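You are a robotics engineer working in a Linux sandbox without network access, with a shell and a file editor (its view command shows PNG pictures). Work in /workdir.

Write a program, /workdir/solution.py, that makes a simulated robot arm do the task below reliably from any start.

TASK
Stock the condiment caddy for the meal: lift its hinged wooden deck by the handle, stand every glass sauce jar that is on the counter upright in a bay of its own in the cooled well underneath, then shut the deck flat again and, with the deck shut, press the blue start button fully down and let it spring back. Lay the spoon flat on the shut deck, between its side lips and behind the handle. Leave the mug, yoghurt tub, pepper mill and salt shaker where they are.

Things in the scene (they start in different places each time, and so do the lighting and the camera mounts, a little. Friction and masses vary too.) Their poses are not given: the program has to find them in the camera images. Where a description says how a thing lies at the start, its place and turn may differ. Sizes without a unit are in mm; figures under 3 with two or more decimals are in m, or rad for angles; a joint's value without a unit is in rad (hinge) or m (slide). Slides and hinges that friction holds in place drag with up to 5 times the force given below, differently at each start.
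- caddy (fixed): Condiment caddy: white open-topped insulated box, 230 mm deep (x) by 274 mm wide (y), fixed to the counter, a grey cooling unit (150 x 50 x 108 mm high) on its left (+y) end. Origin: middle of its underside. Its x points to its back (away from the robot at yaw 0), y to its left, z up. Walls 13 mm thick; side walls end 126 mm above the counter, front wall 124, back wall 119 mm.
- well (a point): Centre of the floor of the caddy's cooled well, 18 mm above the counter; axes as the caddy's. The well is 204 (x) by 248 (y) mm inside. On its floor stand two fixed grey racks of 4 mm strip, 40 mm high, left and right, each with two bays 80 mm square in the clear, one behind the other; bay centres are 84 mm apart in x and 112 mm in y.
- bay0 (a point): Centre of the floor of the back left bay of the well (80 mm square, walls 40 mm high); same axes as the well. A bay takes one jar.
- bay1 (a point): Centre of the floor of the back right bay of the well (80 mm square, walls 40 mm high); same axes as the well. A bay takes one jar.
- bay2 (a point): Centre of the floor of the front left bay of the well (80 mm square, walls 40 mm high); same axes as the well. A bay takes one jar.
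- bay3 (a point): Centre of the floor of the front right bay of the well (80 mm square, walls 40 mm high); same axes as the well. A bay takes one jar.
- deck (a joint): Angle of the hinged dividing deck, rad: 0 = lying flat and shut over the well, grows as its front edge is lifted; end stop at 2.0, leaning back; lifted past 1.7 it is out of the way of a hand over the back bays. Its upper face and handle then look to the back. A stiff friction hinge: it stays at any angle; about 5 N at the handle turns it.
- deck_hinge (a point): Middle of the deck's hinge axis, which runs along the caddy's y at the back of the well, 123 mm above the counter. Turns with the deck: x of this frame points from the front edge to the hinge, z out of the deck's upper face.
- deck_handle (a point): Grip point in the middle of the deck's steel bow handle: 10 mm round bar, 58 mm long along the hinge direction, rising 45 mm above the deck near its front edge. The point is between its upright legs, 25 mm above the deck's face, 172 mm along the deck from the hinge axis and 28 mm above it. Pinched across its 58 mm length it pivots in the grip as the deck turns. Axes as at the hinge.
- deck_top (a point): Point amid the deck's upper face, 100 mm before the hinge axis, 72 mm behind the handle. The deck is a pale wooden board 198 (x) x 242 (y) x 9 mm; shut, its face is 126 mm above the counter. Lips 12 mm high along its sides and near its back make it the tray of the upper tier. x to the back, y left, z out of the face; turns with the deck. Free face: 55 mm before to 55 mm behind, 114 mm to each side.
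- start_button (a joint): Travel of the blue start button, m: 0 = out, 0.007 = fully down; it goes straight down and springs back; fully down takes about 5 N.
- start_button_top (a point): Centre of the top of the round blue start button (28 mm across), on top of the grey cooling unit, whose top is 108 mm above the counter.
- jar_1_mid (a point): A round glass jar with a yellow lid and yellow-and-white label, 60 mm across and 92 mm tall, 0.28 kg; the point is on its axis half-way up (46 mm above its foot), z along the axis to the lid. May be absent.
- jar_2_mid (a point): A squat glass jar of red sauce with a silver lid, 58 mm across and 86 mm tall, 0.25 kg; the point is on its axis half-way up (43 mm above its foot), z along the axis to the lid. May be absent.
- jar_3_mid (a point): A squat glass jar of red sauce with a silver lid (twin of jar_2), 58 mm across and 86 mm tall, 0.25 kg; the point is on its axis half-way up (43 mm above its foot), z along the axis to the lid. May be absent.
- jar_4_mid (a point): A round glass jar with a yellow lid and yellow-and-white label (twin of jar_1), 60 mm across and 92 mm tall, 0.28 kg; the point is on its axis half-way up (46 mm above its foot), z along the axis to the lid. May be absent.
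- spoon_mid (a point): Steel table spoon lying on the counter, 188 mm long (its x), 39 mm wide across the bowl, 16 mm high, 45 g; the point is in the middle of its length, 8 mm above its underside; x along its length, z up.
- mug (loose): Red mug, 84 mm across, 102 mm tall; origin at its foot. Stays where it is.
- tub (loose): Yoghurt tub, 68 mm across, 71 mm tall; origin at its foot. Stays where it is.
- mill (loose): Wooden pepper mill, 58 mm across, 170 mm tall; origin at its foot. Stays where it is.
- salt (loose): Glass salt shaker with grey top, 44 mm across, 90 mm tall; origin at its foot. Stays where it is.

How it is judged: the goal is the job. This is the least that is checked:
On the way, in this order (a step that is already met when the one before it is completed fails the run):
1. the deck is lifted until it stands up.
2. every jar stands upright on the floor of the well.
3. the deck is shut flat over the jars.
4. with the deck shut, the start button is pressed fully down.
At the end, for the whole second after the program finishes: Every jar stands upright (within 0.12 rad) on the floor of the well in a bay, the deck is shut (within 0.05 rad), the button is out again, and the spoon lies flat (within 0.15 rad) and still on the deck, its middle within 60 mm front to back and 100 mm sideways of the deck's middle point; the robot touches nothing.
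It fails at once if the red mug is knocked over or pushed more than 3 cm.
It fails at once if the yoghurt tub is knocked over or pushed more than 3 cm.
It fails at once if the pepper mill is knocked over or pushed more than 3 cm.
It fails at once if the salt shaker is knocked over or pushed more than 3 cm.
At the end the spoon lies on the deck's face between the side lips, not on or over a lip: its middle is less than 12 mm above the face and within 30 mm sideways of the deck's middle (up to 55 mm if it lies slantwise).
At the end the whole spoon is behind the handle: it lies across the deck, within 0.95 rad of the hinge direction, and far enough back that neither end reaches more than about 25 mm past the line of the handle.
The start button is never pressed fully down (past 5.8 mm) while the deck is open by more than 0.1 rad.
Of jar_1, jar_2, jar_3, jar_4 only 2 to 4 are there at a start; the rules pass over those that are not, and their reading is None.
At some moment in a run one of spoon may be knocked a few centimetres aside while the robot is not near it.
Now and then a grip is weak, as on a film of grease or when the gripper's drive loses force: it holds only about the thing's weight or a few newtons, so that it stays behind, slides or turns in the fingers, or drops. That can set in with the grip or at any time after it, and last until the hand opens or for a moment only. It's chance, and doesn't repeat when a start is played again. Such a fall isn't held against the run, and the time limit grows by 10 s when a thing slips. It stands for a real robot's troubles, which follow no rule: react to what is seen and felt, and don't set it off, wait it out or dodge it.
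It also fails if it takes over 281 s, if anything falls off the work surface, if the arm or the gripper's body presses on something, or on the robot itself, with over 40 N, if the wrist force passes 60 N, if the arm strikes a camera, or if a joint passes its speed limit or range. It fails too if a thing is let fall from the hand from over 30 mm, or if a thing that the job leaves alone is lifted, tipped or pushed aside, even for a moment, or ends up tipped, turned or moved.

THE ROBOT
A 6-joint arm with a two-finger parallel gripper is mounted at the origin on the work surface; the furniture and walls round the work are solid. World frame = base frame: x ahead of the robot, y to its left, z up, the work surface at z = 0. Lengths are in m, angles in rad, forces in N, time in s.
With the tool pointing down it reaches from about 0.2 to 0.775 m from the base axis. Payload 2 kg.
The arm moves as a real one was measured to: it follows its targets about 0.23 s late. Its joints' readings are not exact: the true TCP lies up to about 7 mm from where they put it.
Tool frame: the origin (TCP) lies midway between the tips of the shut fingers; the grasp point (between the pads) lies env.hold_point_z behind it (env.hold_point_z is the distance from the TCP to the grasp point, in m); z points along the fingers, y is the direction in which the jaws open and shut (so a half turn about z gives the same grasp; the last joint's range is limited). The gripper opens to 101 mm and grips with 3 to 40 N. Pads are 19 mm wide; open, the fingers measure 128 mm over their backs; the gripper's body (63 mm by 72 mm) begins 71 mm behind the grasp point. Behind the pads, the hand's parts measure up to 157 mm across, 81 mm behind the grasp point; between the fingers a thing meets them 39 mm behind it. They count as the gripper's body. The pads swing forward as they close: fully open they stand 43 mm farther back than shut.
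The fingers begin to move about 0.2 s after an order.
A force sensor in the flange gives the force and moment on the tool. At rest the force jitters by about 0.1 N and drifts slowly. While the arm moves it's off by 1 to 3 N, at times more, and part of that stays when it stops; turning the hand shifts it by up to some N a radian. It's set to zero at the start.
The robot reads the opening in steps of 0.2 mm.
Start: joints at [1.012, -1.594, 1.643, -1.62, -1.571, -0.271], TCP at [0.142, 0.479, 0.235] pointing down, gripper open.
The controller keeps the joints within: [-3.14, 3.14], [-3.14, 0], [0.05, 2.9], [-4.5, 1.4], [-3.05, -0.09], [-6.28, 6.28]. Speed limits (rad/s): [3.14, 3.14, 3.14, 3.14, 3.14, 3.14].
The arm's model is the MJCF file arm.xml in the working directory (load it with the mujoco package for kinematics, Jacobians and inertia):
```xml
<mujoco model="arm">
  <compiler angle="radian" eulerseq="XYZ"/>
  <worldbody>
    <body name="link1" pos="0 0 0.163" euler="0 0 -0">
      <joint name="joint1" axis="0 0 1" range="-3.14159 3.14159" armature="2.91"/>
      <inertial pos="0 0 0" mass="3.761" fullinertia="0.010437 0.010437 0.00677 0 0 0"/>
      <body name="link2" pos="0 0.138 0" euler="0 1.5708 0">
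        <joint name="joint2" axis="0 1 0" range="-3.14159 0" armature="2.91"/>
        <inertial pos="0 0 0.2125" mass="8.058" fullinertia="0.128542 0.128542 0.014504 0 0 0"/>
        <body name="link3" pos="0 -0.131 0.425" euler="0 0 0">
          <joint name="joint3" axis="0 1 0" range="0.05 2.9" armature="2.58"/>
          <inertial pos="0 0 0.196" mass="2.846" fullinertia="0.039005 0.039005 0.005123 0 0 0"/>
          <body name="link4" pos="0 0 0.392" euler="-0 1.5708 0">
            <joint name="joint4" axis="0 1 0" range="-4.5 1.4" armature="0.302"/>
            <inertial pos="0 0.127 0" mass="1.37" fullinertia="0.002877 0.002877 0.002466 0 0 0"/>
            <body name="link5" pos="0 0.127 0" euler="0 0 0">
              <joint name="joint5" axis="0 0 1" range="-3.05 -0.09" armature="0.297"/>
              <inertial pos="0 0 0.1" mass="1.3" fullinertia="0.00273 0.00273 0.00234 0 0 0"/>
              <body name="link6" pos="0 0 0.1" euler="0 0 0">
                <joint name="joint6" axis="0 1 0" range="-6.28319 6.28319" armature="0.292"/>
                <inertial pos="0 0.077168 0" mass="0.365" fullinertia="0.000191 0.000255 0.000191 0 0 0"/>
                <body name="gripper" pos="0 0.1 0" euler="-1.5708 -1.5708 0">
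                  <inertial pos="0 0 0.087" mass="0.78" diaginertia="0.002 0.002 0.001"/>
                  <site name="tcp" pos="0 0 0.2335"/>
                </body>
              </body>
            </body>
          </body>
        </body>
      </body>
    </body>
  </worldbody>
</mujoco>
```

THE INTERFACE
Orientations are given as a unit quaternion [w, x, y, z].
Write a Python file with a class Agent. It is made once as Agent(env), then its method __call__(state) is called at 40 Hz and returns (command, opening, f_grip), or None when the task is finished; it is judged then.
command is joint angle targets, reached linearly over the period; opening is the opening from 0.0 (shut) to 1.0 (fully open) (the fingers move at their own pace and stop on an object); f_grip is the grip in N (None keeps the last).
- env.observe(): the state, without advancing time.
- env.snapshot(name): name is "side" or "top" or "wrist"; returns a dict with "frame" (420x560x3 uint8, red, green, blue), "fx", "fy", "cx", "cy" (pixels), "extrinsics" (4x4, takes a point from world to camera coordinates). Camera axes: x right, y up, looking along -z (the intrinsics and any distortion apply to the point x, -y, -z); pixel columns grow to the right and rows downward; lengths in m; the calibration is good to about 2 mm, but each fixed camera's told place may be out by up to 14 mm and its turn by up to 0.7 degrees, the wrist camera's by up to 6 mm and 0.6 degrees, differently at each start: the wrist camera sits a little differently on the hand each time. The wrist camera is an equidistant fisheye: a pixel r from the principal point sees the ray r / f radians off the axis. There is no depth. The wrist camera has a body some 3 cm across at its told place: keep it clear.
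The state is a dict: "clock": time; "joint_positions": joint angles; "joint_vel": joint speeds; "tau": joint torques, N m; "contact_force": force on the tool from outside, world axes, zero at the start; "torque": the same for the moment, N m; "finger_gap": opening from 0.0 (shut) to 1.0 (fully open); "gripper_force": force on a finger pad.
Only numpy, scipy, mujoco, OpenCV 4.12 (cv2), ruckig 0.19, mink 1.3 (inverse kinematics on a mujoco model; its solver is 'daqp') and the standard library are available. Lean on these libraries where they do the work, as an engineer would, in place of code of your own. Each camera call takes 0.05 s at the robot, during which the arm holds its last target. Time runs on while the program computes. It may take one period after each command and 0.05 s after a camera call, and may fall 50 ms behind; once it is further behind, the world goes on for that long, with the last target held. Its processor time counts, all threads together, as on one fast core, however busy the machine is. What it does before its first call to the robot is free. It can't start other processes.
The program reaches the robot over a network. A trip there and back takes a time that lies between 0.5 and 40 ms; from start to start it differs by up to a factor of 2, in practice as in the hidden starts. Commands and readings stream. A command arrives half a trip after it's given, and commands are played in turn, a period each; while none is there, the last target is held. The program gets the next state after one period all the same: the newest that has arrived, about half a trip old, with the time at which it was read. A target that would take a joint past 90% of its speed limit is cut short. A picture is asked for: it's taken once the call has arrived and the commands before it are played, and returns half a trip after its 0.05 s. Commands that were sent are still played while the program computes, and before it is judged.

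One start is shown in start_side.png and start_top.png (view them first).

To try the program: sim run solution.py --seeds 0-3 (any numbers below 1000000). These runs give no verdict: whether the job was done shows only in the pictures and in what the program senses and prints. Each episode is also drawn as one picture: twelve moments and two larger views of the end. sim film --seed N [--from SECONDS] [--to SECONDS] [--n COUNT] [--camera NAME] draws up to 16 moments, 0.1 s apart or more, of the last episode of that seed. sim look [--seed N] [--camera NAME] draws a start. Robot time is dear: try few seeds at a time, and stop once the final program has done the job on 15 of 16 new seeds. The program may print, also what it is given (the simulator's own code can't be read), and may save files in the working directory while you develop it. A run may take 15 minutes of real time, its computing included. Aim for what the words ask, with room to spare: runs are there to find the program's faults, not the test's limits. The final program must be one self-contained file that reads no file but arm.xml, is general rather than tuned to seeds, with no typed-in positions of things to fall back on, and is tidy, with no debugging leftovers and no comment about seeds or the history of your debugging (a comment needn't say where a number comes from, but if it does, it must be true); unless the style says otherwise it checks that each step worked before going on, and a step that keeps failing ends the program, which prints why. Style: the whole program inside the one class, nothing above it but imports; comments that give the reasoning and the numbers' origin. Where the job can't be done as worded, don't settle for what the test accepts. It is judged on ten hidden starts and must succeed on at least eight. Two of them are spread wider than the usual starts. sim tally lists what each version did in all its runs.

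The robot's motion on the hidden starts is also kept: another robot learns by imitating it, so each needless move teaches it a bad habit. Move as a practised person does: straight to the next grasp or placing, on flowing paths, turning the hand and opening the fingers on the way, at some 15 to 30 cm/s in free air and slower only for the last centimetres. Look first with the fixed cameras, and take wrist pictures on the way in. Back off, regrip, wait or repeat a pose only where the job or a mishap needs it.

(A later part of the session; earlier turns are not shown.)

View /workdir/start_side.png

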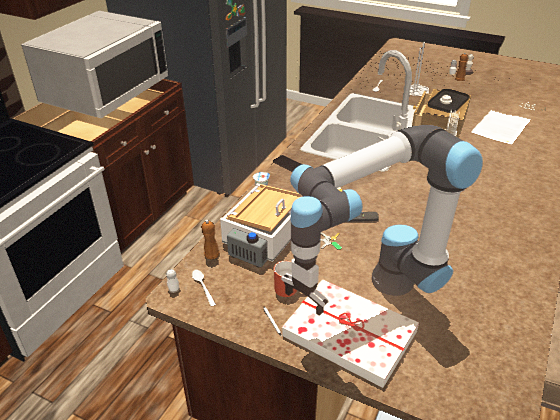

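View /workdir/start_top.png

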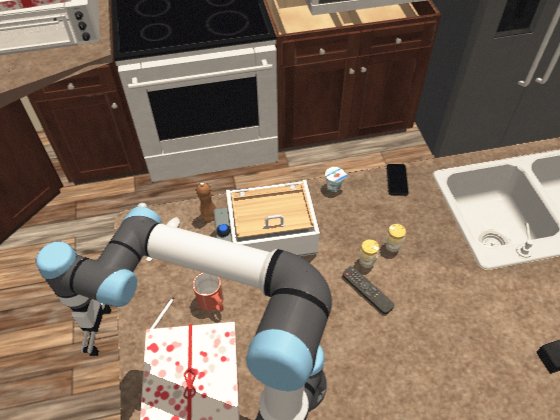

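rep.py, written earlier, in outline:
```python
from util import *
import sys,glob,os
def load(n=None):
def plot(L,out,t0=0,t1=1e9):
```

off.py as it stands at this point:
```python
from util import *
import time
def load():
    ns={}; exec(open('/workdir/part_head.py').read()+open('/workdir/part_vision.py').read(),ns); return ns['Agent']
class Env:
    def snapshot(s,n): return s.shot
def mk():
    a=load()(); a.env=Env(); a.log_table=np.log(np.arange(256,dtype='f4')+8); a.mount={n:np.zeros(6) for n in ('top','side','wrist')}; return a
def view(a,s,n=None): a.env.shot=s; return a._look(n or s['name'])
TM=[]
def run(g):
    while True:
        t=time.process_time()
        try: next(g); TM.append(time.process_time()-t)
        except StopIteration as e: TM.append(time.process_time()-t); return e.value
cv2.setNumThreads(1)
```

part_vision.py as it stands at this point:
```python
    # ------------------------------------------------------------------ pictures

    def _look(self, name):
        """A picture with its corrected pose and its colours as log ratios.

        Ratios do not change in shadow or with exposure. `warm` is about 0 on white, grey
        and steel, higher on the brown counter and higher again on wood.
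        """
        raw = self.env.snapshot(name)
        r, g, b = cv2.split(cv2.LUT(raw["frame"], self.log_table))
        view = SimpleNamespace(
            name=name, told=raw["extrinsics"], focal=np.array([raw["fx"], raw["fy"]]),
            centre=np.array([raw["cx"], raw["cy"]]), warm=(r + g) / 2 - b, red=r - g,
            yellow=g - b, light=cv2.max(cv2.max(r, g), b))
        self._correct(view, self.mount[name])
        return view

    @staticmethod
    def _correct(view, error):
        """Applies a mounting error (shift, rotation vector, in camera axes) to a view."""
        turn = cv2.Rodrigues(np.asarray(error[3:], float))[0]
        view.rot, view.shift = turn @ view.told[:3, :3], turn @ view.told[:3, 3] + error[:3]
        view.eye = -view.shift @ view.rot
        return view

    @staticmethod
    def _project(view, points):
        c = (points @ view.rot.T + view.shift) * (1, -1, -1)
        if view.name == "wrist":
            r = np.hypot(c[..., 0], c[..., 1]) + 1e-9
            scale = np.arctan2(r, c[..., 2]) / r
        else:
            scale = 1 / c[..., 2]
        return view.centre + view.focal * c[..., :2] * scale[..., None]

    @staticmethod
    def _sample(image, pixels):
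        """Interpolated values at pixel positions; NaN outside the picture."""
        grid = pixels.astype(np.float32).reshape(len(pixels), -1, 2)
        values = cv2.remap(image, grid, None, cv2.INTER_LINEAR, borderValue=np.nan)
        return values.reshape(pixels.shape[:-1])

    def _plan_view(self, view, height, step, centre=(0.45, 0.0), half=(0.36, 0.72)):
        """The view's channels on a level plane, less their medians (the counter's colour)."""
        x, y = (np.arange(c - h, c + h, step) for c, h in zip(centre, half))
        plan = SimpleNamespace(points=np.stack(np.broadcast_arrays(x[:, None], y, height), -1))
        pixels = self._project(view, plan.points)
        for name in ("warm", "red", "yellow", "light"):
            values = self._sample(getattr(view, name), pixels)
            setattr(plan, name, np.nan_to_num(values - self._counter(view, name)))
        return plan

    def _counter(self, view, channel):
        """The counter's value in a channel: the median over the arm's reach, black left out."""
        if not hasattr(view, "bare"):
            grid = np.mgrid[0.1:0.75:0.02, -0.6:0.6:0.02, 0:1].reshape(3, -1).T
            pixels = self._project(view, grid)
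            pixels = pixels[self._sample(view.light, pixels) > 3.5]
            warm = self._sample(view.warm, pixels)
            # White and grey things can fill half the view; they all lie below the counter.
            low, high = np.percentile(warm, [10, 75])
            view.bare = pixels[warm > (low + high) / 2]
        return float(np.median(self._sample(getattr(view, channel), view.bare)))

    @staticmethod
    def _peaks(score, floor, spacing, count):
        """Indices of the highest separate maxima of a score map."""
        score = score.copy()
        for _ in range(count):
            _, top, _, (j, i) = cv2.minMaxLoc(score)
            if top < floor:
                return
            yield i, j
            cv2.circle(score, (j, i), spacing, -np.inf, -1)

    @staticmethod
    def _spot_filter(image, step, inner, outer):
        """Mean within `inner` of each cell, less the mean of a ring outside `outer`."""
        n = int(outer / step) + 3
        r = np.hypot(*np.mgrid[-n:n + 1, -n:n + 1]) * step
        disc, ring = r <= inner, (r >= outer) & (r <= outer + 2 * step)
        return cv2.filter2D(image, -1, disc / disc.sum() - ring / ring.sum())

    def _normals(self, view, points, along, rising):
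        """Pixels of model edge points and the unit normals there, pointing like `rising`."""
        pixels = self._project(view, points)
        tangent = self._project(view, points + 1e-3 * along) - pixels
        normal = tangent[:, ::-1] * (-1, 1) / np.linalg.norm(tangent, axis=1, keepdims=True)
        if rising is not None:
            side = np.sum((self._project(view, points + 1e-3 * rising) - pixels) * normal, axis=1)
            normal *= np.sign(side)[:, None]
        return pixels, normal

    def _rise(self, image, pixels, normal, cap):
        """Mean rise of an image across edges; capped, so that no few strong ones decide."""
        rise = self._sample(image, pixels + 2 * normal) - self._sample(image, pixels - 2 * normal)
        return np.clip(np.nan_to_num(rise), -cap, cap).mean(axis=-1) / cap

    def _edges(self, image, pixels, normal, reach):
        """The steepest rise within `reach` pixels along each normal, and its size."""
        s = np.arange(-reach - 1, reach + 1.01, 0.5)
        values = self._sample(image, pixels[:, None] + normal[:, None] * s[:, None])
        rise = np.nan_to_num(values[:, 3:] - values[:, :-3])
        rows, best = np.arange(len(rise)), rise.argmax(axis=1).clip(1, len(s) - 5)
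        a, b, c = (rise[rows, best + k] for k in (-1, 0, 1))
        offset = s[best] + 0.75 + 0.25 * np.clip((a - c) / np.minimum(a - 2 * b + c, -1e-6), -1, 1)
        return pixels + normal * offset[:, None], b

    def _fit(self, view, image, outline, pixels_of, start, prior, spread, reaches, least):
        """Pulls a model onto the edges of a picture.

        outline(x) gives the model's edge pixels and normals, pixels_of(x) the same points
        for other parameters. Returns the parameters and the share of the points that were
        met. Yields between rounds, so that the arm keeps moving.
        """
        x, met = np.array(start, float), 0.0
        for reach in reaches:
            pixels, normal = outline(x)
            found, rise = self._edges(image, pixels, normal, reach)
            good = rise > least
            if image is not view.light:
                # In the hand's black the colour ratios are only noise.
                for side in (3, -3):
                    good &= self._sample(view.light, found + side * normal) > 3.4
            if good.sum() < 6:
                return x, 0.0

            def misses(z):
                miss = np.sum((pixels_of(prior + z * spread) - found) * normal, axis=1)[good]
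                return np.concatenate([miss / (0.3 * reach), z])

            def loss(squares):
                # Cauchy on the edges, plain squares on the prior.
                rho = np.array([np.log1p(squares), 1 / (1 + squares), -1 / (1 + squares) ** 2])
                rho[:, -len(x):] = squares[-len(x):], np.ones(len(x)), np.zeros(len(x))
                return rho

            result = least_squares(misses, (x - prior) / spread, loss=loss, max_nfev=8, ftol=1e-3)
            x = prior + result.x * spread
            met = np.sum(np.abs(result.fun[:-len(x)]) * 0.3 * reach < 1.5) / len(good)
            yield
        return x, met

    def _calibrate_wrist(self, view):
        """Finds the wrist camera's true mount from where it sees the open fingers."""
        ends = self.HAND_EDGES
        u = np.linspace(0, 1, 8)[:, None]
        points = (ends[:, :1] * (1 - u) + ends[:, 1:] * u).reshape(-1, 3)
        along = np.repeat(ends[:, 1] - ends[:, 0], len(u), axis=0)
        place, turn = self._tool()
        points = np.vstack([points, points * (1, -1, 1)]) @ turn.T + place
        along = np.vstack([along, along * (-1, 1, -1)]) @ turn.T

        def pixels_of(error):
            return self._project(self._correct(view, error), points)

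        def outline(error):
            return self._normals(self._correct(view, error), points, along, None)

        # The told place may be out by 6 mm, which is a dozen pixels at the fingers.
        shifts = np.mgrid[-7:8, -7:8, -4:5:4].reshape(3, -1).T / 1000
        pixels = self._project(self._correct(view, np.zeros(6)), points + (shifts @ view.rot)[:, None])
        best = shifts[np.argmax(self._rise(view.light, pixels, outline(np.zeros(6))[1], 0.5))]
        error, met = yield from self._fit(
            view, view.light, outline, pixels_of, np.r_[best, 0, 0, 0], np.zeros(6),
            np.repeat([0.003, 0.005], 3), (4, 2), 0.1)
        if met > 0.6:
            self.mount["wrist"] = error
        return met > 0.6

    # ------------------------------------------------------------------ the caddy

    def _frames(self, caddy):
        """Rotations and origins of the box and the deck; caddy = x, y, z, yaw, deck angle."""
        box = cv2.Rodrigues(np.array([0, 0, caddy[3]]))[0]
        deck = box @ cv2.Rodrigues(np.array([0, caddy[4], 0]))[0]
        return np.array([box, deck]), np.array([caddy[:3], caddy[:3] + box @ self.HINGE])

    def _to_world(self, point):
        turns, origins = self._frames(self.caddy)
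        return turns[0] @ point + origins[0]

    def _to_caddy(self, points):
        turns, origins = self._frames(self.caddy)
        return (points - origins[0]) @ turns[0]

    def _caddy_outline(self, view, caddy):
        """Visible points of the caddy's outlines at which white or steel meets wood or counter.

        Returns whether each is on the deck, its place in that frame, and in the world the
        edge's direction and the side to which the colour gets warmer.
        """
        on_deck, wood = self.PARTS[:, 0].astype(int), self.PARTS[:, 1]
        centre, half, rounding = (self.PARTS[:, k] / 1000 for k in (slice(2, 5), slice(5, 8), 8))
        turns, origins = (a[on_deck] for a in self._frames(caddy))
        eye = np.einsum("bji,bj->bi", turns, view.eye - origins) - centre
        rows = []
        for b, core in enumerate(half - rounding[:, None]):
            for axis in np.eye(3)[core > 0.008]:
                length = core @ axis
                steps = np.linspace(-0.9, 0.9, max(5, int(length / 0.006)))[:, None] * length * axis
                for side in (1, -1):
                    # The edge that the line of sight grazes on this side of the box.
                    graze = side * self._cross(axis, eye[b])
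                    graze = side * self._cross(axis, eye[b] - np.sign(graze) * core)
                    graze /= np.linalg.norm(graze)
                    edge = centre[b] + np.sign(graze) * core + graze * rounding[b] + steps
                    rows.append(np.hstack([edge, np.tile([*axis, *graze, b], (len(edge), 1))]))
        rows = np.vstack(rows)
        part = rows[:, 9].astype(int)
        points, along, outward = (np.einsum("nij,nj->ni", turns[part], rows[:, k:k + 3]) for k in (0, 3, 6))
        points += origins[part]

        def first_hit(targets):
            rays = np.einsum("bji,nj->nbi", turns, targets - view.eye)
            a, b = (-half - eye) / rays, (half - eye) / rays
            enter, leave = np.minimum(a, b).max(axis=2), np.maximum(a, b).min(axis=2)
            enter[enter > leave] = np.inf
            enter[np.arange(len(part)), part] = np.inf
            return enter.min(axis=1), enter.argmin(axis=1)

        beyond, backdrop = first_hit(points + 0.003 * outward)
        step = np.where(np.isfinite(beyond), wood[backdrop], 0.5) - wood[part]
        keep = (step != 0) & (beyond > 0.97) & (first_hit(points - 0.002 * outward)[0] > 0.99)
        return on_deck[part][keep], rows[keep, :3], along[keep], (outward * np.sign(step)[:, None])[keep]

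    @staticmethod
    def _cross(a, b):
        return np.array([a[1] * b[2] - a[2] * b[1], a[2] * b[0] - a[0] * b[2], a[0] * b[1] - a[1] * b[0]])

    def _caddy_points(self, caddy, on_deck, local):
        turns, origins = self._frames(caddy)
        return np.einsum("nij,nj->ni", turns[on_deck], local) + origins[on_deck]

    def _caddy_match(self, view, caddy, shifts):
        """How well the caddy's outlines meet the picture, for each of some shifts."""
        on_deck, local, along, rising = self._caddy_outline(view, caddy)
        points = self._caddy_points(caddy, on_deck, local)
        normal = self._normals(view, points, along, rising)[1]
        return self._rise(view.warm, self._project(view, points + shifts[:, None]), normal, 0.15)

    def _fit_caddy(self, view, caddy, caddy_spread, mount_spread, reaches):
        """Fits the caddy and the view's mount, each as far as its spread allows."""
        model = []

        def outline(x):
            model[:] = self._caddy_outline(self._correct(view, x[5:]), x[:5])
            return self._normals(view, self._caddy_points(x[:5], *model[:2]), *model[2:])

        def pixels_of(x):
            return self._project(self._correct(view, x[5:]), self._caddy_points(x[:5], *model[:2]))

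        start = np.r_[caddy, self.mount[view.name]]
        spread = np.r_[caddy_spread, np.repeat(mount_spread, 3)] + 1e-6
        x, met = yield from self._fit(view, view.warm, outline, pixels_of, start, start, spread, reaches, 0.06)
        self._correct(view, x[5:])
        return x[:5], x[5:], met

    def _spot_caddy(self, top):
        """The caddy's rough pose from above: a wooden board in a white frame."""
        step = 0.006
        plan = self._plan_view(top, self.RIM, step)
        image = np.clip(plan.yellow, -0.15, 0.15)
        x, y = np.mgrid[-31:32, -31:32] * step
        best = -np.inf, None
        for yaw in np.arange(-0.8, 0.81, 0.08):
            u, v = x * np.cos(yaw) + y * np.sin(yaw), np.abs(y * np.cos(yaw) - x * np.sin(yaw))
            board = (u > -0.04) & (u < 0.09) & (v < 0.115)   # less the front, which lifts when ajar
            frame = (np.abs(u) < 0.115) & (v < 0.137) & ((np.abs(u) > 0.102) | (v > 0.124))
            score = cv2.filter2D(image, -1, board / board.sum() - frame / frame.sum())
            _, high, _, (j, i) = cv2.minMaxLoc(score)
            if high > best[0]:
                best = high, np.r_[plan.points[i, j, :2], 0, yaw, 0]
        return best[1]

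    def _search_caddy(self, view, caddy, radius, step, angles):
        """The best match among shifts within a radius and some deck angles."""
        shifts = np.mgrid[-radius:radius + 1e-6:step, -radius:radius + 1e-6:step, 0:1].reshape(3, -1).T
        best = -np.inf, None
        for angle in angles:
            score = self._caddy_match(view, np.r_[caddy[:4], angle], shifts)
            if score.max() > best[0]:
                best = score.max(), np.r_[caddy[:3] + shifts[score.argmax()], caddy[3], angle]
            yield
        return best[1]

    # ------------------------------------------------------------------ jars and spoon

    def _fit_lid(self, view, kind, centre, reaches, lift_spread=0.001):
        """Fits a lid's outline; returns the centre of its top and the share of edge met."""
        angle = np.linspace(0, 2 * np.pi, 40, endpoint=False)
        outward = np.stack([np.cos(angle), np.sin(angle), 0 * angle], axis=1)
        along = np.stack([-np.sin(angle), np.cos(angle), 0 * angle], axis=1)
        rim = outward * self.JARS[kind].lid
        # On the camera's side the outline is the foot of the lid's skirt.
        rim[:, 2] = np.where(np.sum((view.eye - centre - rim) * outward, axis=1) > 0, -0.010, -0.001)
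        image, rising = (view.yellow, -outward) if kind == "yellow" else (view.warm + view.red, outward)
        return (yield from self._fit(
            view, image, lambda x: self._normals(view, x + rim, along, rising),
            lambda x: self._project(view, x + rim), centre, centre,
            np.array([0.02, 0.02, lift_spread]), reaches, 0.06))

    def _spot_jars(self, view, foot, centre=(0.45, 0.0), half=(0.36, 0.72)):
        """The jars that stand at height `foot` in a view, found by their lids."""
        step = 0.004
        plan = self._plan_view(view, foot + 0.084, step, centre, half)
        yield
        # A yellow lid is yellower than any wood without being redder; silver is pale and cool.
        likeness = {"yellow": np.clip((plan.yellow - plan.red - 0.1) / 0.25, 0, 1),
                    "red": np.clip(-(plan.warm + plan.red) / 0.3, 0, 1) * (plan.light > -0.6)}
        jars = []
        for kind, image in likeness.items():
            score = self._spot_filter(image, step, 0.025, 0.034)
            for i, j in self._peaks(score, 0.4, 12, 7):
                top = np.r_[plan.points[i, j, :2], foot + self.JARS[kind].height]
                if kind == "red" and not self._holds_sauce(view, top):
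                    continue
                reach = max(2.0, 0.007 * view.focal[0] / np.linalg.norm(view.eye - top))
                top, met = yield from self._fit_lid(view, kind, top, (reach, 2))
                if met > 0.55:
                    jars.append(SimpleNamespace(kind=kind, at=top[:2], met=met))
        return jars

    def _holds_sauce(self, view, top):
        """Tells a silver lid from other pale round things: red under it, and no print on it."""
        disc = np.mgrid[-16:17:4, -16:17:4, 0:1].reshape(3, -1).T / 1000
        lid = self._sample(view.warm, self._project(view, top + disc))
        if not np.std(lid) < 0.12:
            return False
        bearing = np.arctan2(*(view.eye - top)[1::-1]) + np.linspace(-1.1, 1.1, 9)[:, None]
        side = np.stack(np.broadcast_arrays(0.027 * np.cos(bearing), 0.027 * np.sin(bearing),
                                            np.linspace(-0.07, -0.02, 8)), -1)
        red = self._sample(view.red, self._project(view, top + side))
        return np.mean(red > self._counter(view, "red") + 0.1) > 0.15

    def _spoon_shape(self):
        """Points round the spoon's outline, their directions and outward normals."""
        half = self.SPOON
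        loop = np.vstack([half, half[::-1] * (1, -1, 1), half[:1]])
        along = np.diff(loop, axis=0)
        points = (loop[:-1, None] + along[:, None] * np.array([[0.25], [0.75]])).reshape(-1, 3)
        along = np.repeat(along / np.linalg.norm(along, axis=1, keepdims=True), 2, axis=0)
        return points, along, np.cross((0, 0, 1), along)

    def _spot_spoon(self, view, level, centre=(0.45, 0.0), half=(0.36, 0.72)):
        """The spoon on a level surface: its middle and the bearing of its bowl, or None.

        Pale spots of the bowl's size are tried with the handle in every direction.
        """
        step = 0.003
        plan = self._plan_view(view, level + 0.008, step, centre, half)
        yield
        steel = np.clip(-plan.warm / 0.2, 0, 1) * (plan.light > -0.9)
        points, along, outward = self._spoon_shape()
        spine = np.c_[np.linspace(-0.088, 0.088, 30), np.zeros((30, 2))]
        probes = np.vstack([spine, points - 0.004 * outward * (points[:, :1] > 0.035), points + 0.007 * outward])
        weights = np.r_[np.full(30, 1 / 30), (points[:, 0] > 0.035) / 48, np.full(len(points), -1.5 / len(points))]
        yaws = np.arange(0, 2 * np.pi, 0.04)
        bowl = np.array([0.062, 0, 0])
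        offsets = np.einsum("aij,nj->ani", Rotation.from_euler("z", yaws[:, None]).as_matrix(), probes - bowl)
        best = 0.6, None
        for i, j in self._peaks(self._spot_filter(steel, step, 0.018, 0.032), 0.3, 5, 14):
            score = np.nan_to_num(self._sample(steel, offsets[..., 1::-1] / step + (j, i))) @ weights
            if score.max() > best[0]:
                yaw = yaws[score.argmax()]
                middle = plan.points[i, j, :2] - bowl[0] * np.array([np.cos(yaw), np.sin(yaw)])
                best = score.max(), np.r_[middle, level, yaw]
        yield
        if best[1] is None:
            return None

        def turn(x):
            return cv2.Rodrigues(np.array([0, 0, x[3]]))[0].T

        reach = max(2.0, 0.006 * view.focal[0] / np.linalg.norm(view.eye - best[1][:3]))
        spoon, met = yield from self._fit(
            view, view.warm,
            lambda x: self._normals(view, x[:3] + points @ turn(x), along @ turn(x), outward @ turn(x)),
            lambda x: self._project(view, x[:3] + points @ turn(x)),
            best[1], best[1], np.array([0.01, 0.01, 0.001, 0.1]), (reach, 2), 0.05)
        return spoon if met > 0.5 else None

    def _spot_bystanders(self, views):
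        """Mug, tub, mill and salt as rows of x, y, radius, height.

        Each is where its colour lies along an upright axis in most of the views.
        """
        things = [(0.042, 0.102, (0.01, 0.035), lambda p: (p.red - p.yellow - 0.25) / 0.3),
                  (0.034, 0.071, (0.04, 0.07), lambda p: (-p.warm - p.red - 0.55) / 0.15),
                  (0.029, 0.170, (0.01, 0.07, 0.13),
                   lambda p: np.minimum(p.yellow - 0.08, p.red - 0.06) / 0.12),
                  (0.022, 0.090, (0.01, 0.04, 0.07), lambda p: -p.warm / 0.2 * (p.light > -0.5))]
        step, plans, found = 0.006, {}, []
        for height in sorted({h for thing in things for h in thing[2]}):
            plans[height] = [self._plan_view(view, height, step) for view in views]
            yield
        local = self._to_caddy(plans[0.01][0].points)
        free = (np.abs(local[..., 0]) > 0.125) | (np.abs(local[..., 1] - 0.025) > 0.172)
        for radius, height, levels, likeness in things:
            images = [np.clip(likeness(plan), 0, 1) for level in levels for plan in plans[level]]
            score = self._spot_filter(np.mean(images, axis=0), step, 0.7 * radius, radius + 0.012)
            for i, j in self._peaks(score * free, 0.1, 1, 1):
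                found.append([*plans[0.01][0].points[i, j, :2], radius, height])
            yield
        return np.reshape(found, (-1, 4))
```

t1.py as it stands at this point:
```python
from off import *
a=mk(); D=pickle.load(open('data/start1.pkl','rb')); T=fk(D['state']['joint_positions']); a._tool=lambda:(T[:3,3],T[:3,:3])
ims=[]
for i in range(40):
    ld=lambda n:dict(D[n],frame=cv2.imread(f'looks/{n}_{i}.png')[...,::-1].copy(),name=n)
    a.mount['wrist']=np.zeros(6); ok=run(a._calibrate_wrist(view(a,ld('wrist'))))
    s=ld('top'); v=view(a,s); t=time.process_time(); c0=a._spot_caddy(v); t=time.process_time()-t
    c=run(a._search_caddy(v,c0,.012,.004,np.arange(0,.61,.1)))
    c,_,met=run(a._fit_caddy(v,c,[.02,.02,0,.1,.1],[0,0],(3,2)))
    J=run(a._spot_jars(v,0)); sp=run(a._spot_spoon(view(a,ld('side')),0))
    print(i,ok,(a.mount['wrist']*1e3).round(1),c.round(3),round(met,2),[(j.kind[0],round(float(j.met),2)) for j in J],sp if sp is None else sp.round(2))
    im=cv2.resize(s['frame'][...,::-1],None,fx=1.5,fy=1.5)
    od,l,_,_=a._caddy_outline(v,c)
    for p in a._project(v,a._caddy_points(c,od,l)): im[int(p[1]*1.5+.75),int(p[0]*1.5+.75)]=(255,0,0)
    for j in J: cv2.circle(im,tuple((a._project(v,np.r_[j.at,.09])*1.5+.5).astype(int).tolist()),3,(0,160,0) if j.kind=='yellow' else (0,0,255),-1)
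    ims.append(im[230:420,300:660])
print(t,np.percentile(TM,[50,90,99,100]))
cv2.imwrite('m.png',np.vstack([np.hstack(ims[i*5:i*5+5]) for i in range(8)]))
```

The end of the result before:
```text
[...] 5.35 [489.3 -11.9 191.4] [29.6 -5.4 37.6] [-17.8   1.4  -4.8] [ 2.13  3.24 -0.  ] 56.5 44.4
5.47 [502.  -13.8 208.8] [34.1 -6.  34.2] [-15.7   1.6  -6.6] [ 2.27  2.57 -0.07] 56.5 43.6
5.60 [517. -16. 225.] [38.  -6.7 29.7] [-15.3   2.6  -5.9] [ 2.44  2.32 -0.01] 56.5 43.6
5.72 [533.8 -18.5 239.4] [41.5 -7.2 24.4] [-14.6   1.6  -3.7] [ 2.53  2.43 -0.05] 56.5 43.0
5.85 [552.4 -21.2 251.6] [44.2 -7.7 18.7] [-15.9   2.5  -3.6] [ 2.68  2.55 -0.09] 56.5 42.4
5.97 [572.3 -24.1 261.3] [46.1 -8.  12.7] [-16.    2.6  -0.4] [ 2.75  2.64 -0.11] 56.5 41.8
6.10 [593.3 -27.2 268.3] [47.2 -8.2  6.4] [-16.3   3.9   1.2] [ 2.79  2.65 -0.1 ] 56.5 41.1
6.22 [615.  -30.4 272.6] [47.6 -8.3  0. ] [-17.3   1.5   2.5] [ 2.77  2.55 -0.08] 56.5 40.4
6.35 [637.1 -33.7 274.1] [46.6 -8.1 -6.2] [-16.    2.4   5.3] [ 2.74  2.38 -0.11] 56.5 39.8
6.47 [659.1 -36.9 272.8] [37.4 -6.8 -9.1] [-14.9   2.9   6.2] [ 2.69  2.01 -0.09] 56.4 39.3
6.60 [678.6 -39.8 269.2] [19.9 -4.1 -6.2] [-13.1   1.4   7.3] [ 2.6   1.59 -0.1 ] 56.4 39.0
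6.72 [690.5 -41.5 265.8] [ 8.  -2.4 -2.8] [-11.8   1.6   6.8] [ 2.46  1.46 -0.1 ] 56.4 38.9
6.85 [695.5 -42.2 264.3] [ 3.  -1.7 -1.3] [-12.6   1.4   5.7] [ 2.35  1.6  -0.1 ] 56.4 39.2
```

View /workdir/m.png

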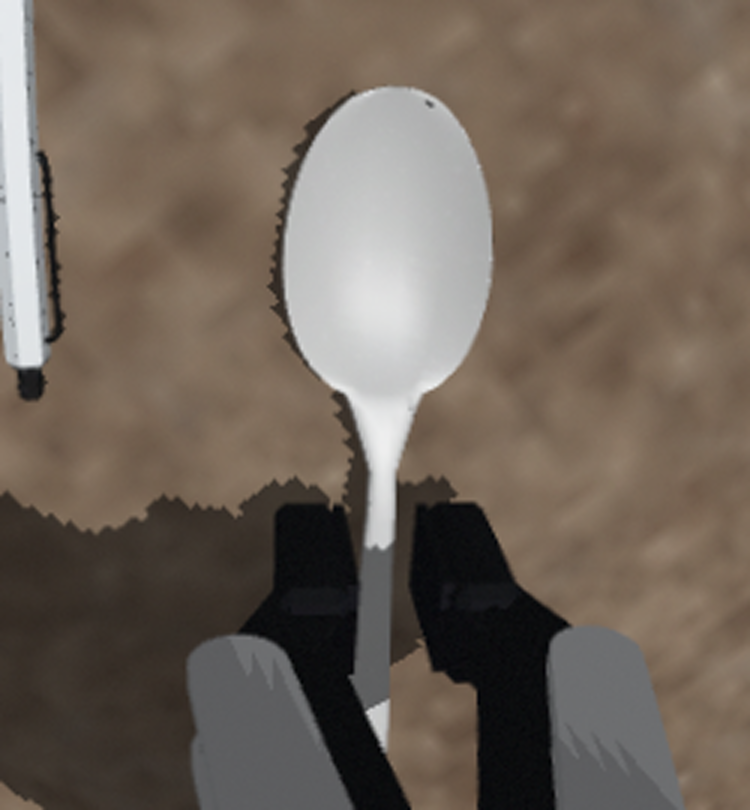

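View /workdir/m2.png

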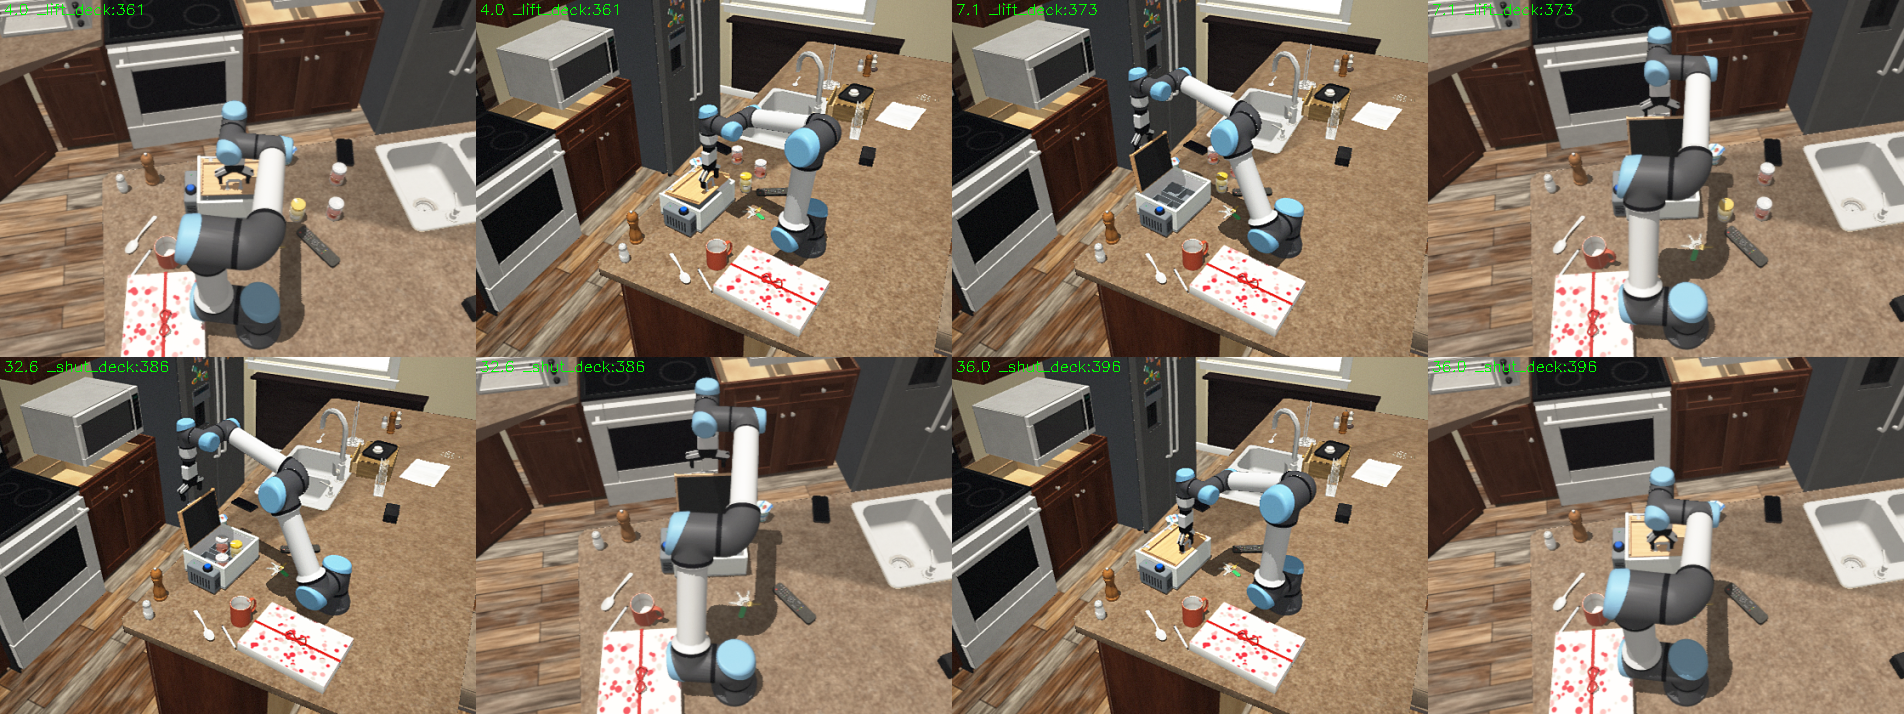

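```bash
cd /workdir; python - <<'E'
s=open('part_vision.py').read()
s=s.replace('''        values = cv2.remap(image, grid, None, cv2.INTER_LINEAR, borderValue=np.nan)
        return values.reshape(pixels.shape[:-1])''','''        values = cv2.remap(image, grid, None, cv2.INTER_LINEAR, borderValue=(np.nan,) * 4)
        return values.reshape(pixels.shape[:-1] + image.shape[2:])''')
s=s.replace('''        """The steepest rise within `reach` pixels along each normal, and its size."""''','''        """The steepest rise within `reach` pixels along each normal, and its size.

        In an image of several channels any change counts as a rise.
        """''')
s=s.replace('''        rows, best = np.arange(len(rise))''','''        if rise.ndim == 3:
            rise = np.linalg.norm(rise, axis=2)
        rows, best = np.arange(len(rise))''')
s=s.replace("if image is not view.light:","if image.ndim == 2 and image is not view.light:")
s=s.replace('''    def _spot_jars(self''','''    def _see_lid(self, view, kind, top):
        """A lid in or just under the hand: the centre of its top, or None.

        Silver on the well's grey has no edge in colour, so brightness counts here as well.
        The lid's size in the picture gives its height.
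        """
        image = cv2.merge([0.4 * view.light, view.yellow, view.red])
        outward, along = self._circle()
        rim = self._lid_rim(view, kind, top)
        shifts = np.mgrid[-12:13:2, -4:5:2, -24:7:3].reshape(3, -1).T / 1000 @ (self._tool()[1] * (1, 1, -1)).T
        normal = self._normals(view, top + rim, along, outward)[1]
        pixels = self._project(view, top + rim + shifts[:, None])
        change = np.linalg.norm(self._sample(image, pixels + 1.5 * normal) - self._sample(image, pixels - 1.5 * normal), axis=2)
        top = top + shifts[np.minimum(np.nan_to_num(change), 0.25).mean(axis=1).argmax()]
        yield
        top, met = yield from self._fit(
            view, image, lambda x: self._normals(view, x + rim, along, outward),
            lambda x: self._project(view, x + rim), top, top, np.full(3, 0.005), (3, 2), 0.08)
        return top, met

    def _spot_jars(self''')
a=s.index('    def _fit_lid'); b=s.index('        image, rising = (view.yellow')
s=s[:a]+'''    @staticmethod
    def _circle():
        """Outward normals and tangents round a level circle."""
        angle = np.linspace(0, 2 * np.pi, 40, endpoint=False)
        return np.c_[np.cos(angle), np.sin(angle), 0 * angle], np.c_[-np.sin(angle), np.cos(angle), 0 * angle]

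    def _lid_rim(self, view, kind, top):
        """A lid's outline about the centre of its top; on the camera's side it is the skirt's foot."""
        outward = self._circle()[0]
        rim = outward * self.JARS[kind].lid
        rim[:, 2] = np.where(np.sum((view.eye - top - rim) * outward, axis=1) > 0, -0.010, -0.001)
        return rim

    def _fit_lid(self, view, kind, centre, reaches, lift_spread=0.001):
        """Fits a lid's outline; returns the centre of its top and the share of edge met."""
        outward, along = self._circle()
        rim = self._lid_rim(view, kind, centre)
'''+s[b:]
open('part_vision.py','w').write(s)
E
cat > t3.py <<'E'
from off import *
from rep import load as ld
a=mk(); S,L,E=ld('193198302'); told=np.array([[0.0002,0.9099,0.4149,0.0957],[1,-0.0003,0.0003,-0.0233],[0.0004,0.4149,-0.9099,-0.1743],[0,0,0,1]]); ims=[]
for s in S:
    if s['name']=='wrist' and s['where'][-3:] in ('460','468','472','478'):
        a.mount=s['mount']; v=view(a,s); T=np.linalg.inv(s['extrinsics'])@np.linalg.inv(told); a._tool=lambda:(T[:3,3],T[:3,:3])
        k='yellow' if s['t']<15 else 'red'; top=T[:3,3]+[0,0,.035 if s['where'][-1]!='8' or s['where'][-2]=='6' else .02]
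        r,met=run(a._see_lid(v,k,top)); print(s['t'].__round__(1),s['where'],((r-T[:3,3])@T[:3,:3]*1e3).round(1),(r*1e3).round(1),met)
        im=cv2.resize(s['frame'][...,::-1],None,fx=2,fy=2)
        for p in a._project(v,r+a._lid_rim(v,k,r)): cv2.circle(im,tuple((p*2+.5).astype(int).tolist()),2,(0,255,0),-1)
        ims.append(im[280:700,450:850])
cv2.imwrite('m.png',np.vstack([np.hstack(ims[i*4:i*4+4]) for i in range(3)])); print(max(TM))
for i in range(40):
    D=pickle.load(open('data/start1.pkl','rb')); a.mount['side']=np.zeros(6)
    print([(j.kind[0],j.at.round(2).tolist()) for j in run(a._spot_jars(view(a,dict(D['side'],frame=cv2.imread(f'looks/side_{i}.png')[...,::-1].copy()),'side'),0))],end=' ')
E
python t3.py
```

View /workdir/m.png

```text
11.1 _stow_jar:460 [  0.3  -0.5 -36. ] [ 392.6 -241.    96.9] 0.9
12.6 _stow_jar:468 [ -0.1  -0.5 -31.3] [ 450.4 -141.7  251.6] 0.9
14.0 _stow_jar:472 [  0.4  -0.5 -32.6] [489.5 -69.8 114.5] 0.9
14.8 _stow_jar:478 [  0.9   0.1 -12. ] [488.8 -69.2 114.2] 1.0
17.9 _stow_jar:460 [ -1.1  -0.  -33.2] [ 375.9 -384.5   88. ] 0.85
19.9 _stow_jar:468 [ -1.1  -0.  -33.1] [ 528.2 -153.8  248.3] 0.9
21.6 _stow_jar:472 [ -1.2   0.  -33. ] [574.3 -82.3 105.8] 0.825
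22.4 _stow_jar:478 [-0.5  0.4 -8.4] [573.3 -81.8 105.4] 0.775
25.6 _stow_jar:460 [ -0.9   0.  -34. ] [ 535.4 -449.4   88.7] 0.875
28.1 _stow_jar:468 [ -1.   -0.  -33.9] [513.5 -44.8 249. ] 0.775
29.8 _stow_jar:472 [ -1.4   0.2 -33.3] [508.   41.3 105. ] 0.8
30.6 _stow_jar:478 [-0.1  0.3 -9.5] [506.8  41.6 105.5] 0.825
0.004029642
[('r', [0.3, 0.28]), ('r', [0.68, 0.36])] [('y', [0.59, -0.33]), ('r', [0.18, 0.36])] [('r', [0.57, -0.28]), ('r', [0.15, 0.36])] [('y', [0.58, -0.37]), ('r', [0.18, 0.36])] [('y', [0.55, -0.29]), ('r', [0.17, 0.39])] [('y', [0.69, 0.29]), ('r', [0.17, 0.34]), ('r', [0.33, 0.23])] [] [('r', [0.18, 0.38])] [('r', [0.16, 0.34])] [('r', [0.7, 0.3])] [('r', [0.18, 0.37]), ('r', [0.32, 0.25])] [('r', [0.18, 0.37])] [('r', [0.29, 0.21]), ('r', [0.15, 0.38])] [('y', [0.18, 0.05]), ('r', [0.6, -0.24]), ('r', [0.15, 0.37]), ('r', [0.67, 0.35])] [('y', [0.61, -0.21]), ('y', [0.2, 0.06]), ('r', [0.7, 0.34])] [('r', [0.15, 0.37])] [('y', [0.61, -0.23]), ('y', [0.73, 0.3]), ('r', [0.19, 0.36])] [('y', [0.59, -0.3]), ('r', [0.72, 0.38])] [('r', [0.17, 0.35]), ('r', [0.7, 0.33])] [('r', [0.61, -0.28]), ('r', [0.7, 0.33])] [('r', [0.48, -0.49]), ('r', [0.15, 0.35])] [('y', [0.59, -0.32]), ('y', [0.56, -0.27])] [('r', [0.18, 0.38])] [('y', [0.53, -0.21]), ('y', [0.68, 0.24]), ('r', [0.19, 0.38])] [('y', [0.67, 0.27])] [('r', [0.63, -0.3]), ('r', [0.18, 0.35])] [('y', [0.55, -0.29]), ('y', [0.47, -0.17]), ('r', [0.18, 0.38]), ('r', [0.32, 0.24]), ('r', [0.71, 0.38])] [] [('y', [0.48, -0.23]), ('r', [0.71, 0.31])] [('r', [0.17, 0.35])] [('r', [0.6, -0.28])] [('y', [0.57, -0.27])] [('r', [0.57, -0.35]), ('r', [0.15, 0.34])] [('r', [0.58, -0.24]), ('r', [0.18, 0.37])] [('y', [0.54, -0.41]), ('r', [0.56, -0.3])] [('y', [0.68, 0.18]), ('r', [0.16, 0.36]), ('r', [0.69, 0.39])] [('r', [0.16, 0.36])] [('y', [0.57, -0.25]), ('y', [0.53, -0.19]), ('r', [0.68, 0.33]), ('r', [0.15, 0.39])] [('r', [0.71, 0.36])] [('y', [0.6, -0.3]), ('r', [0.17, 0.36])]
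```

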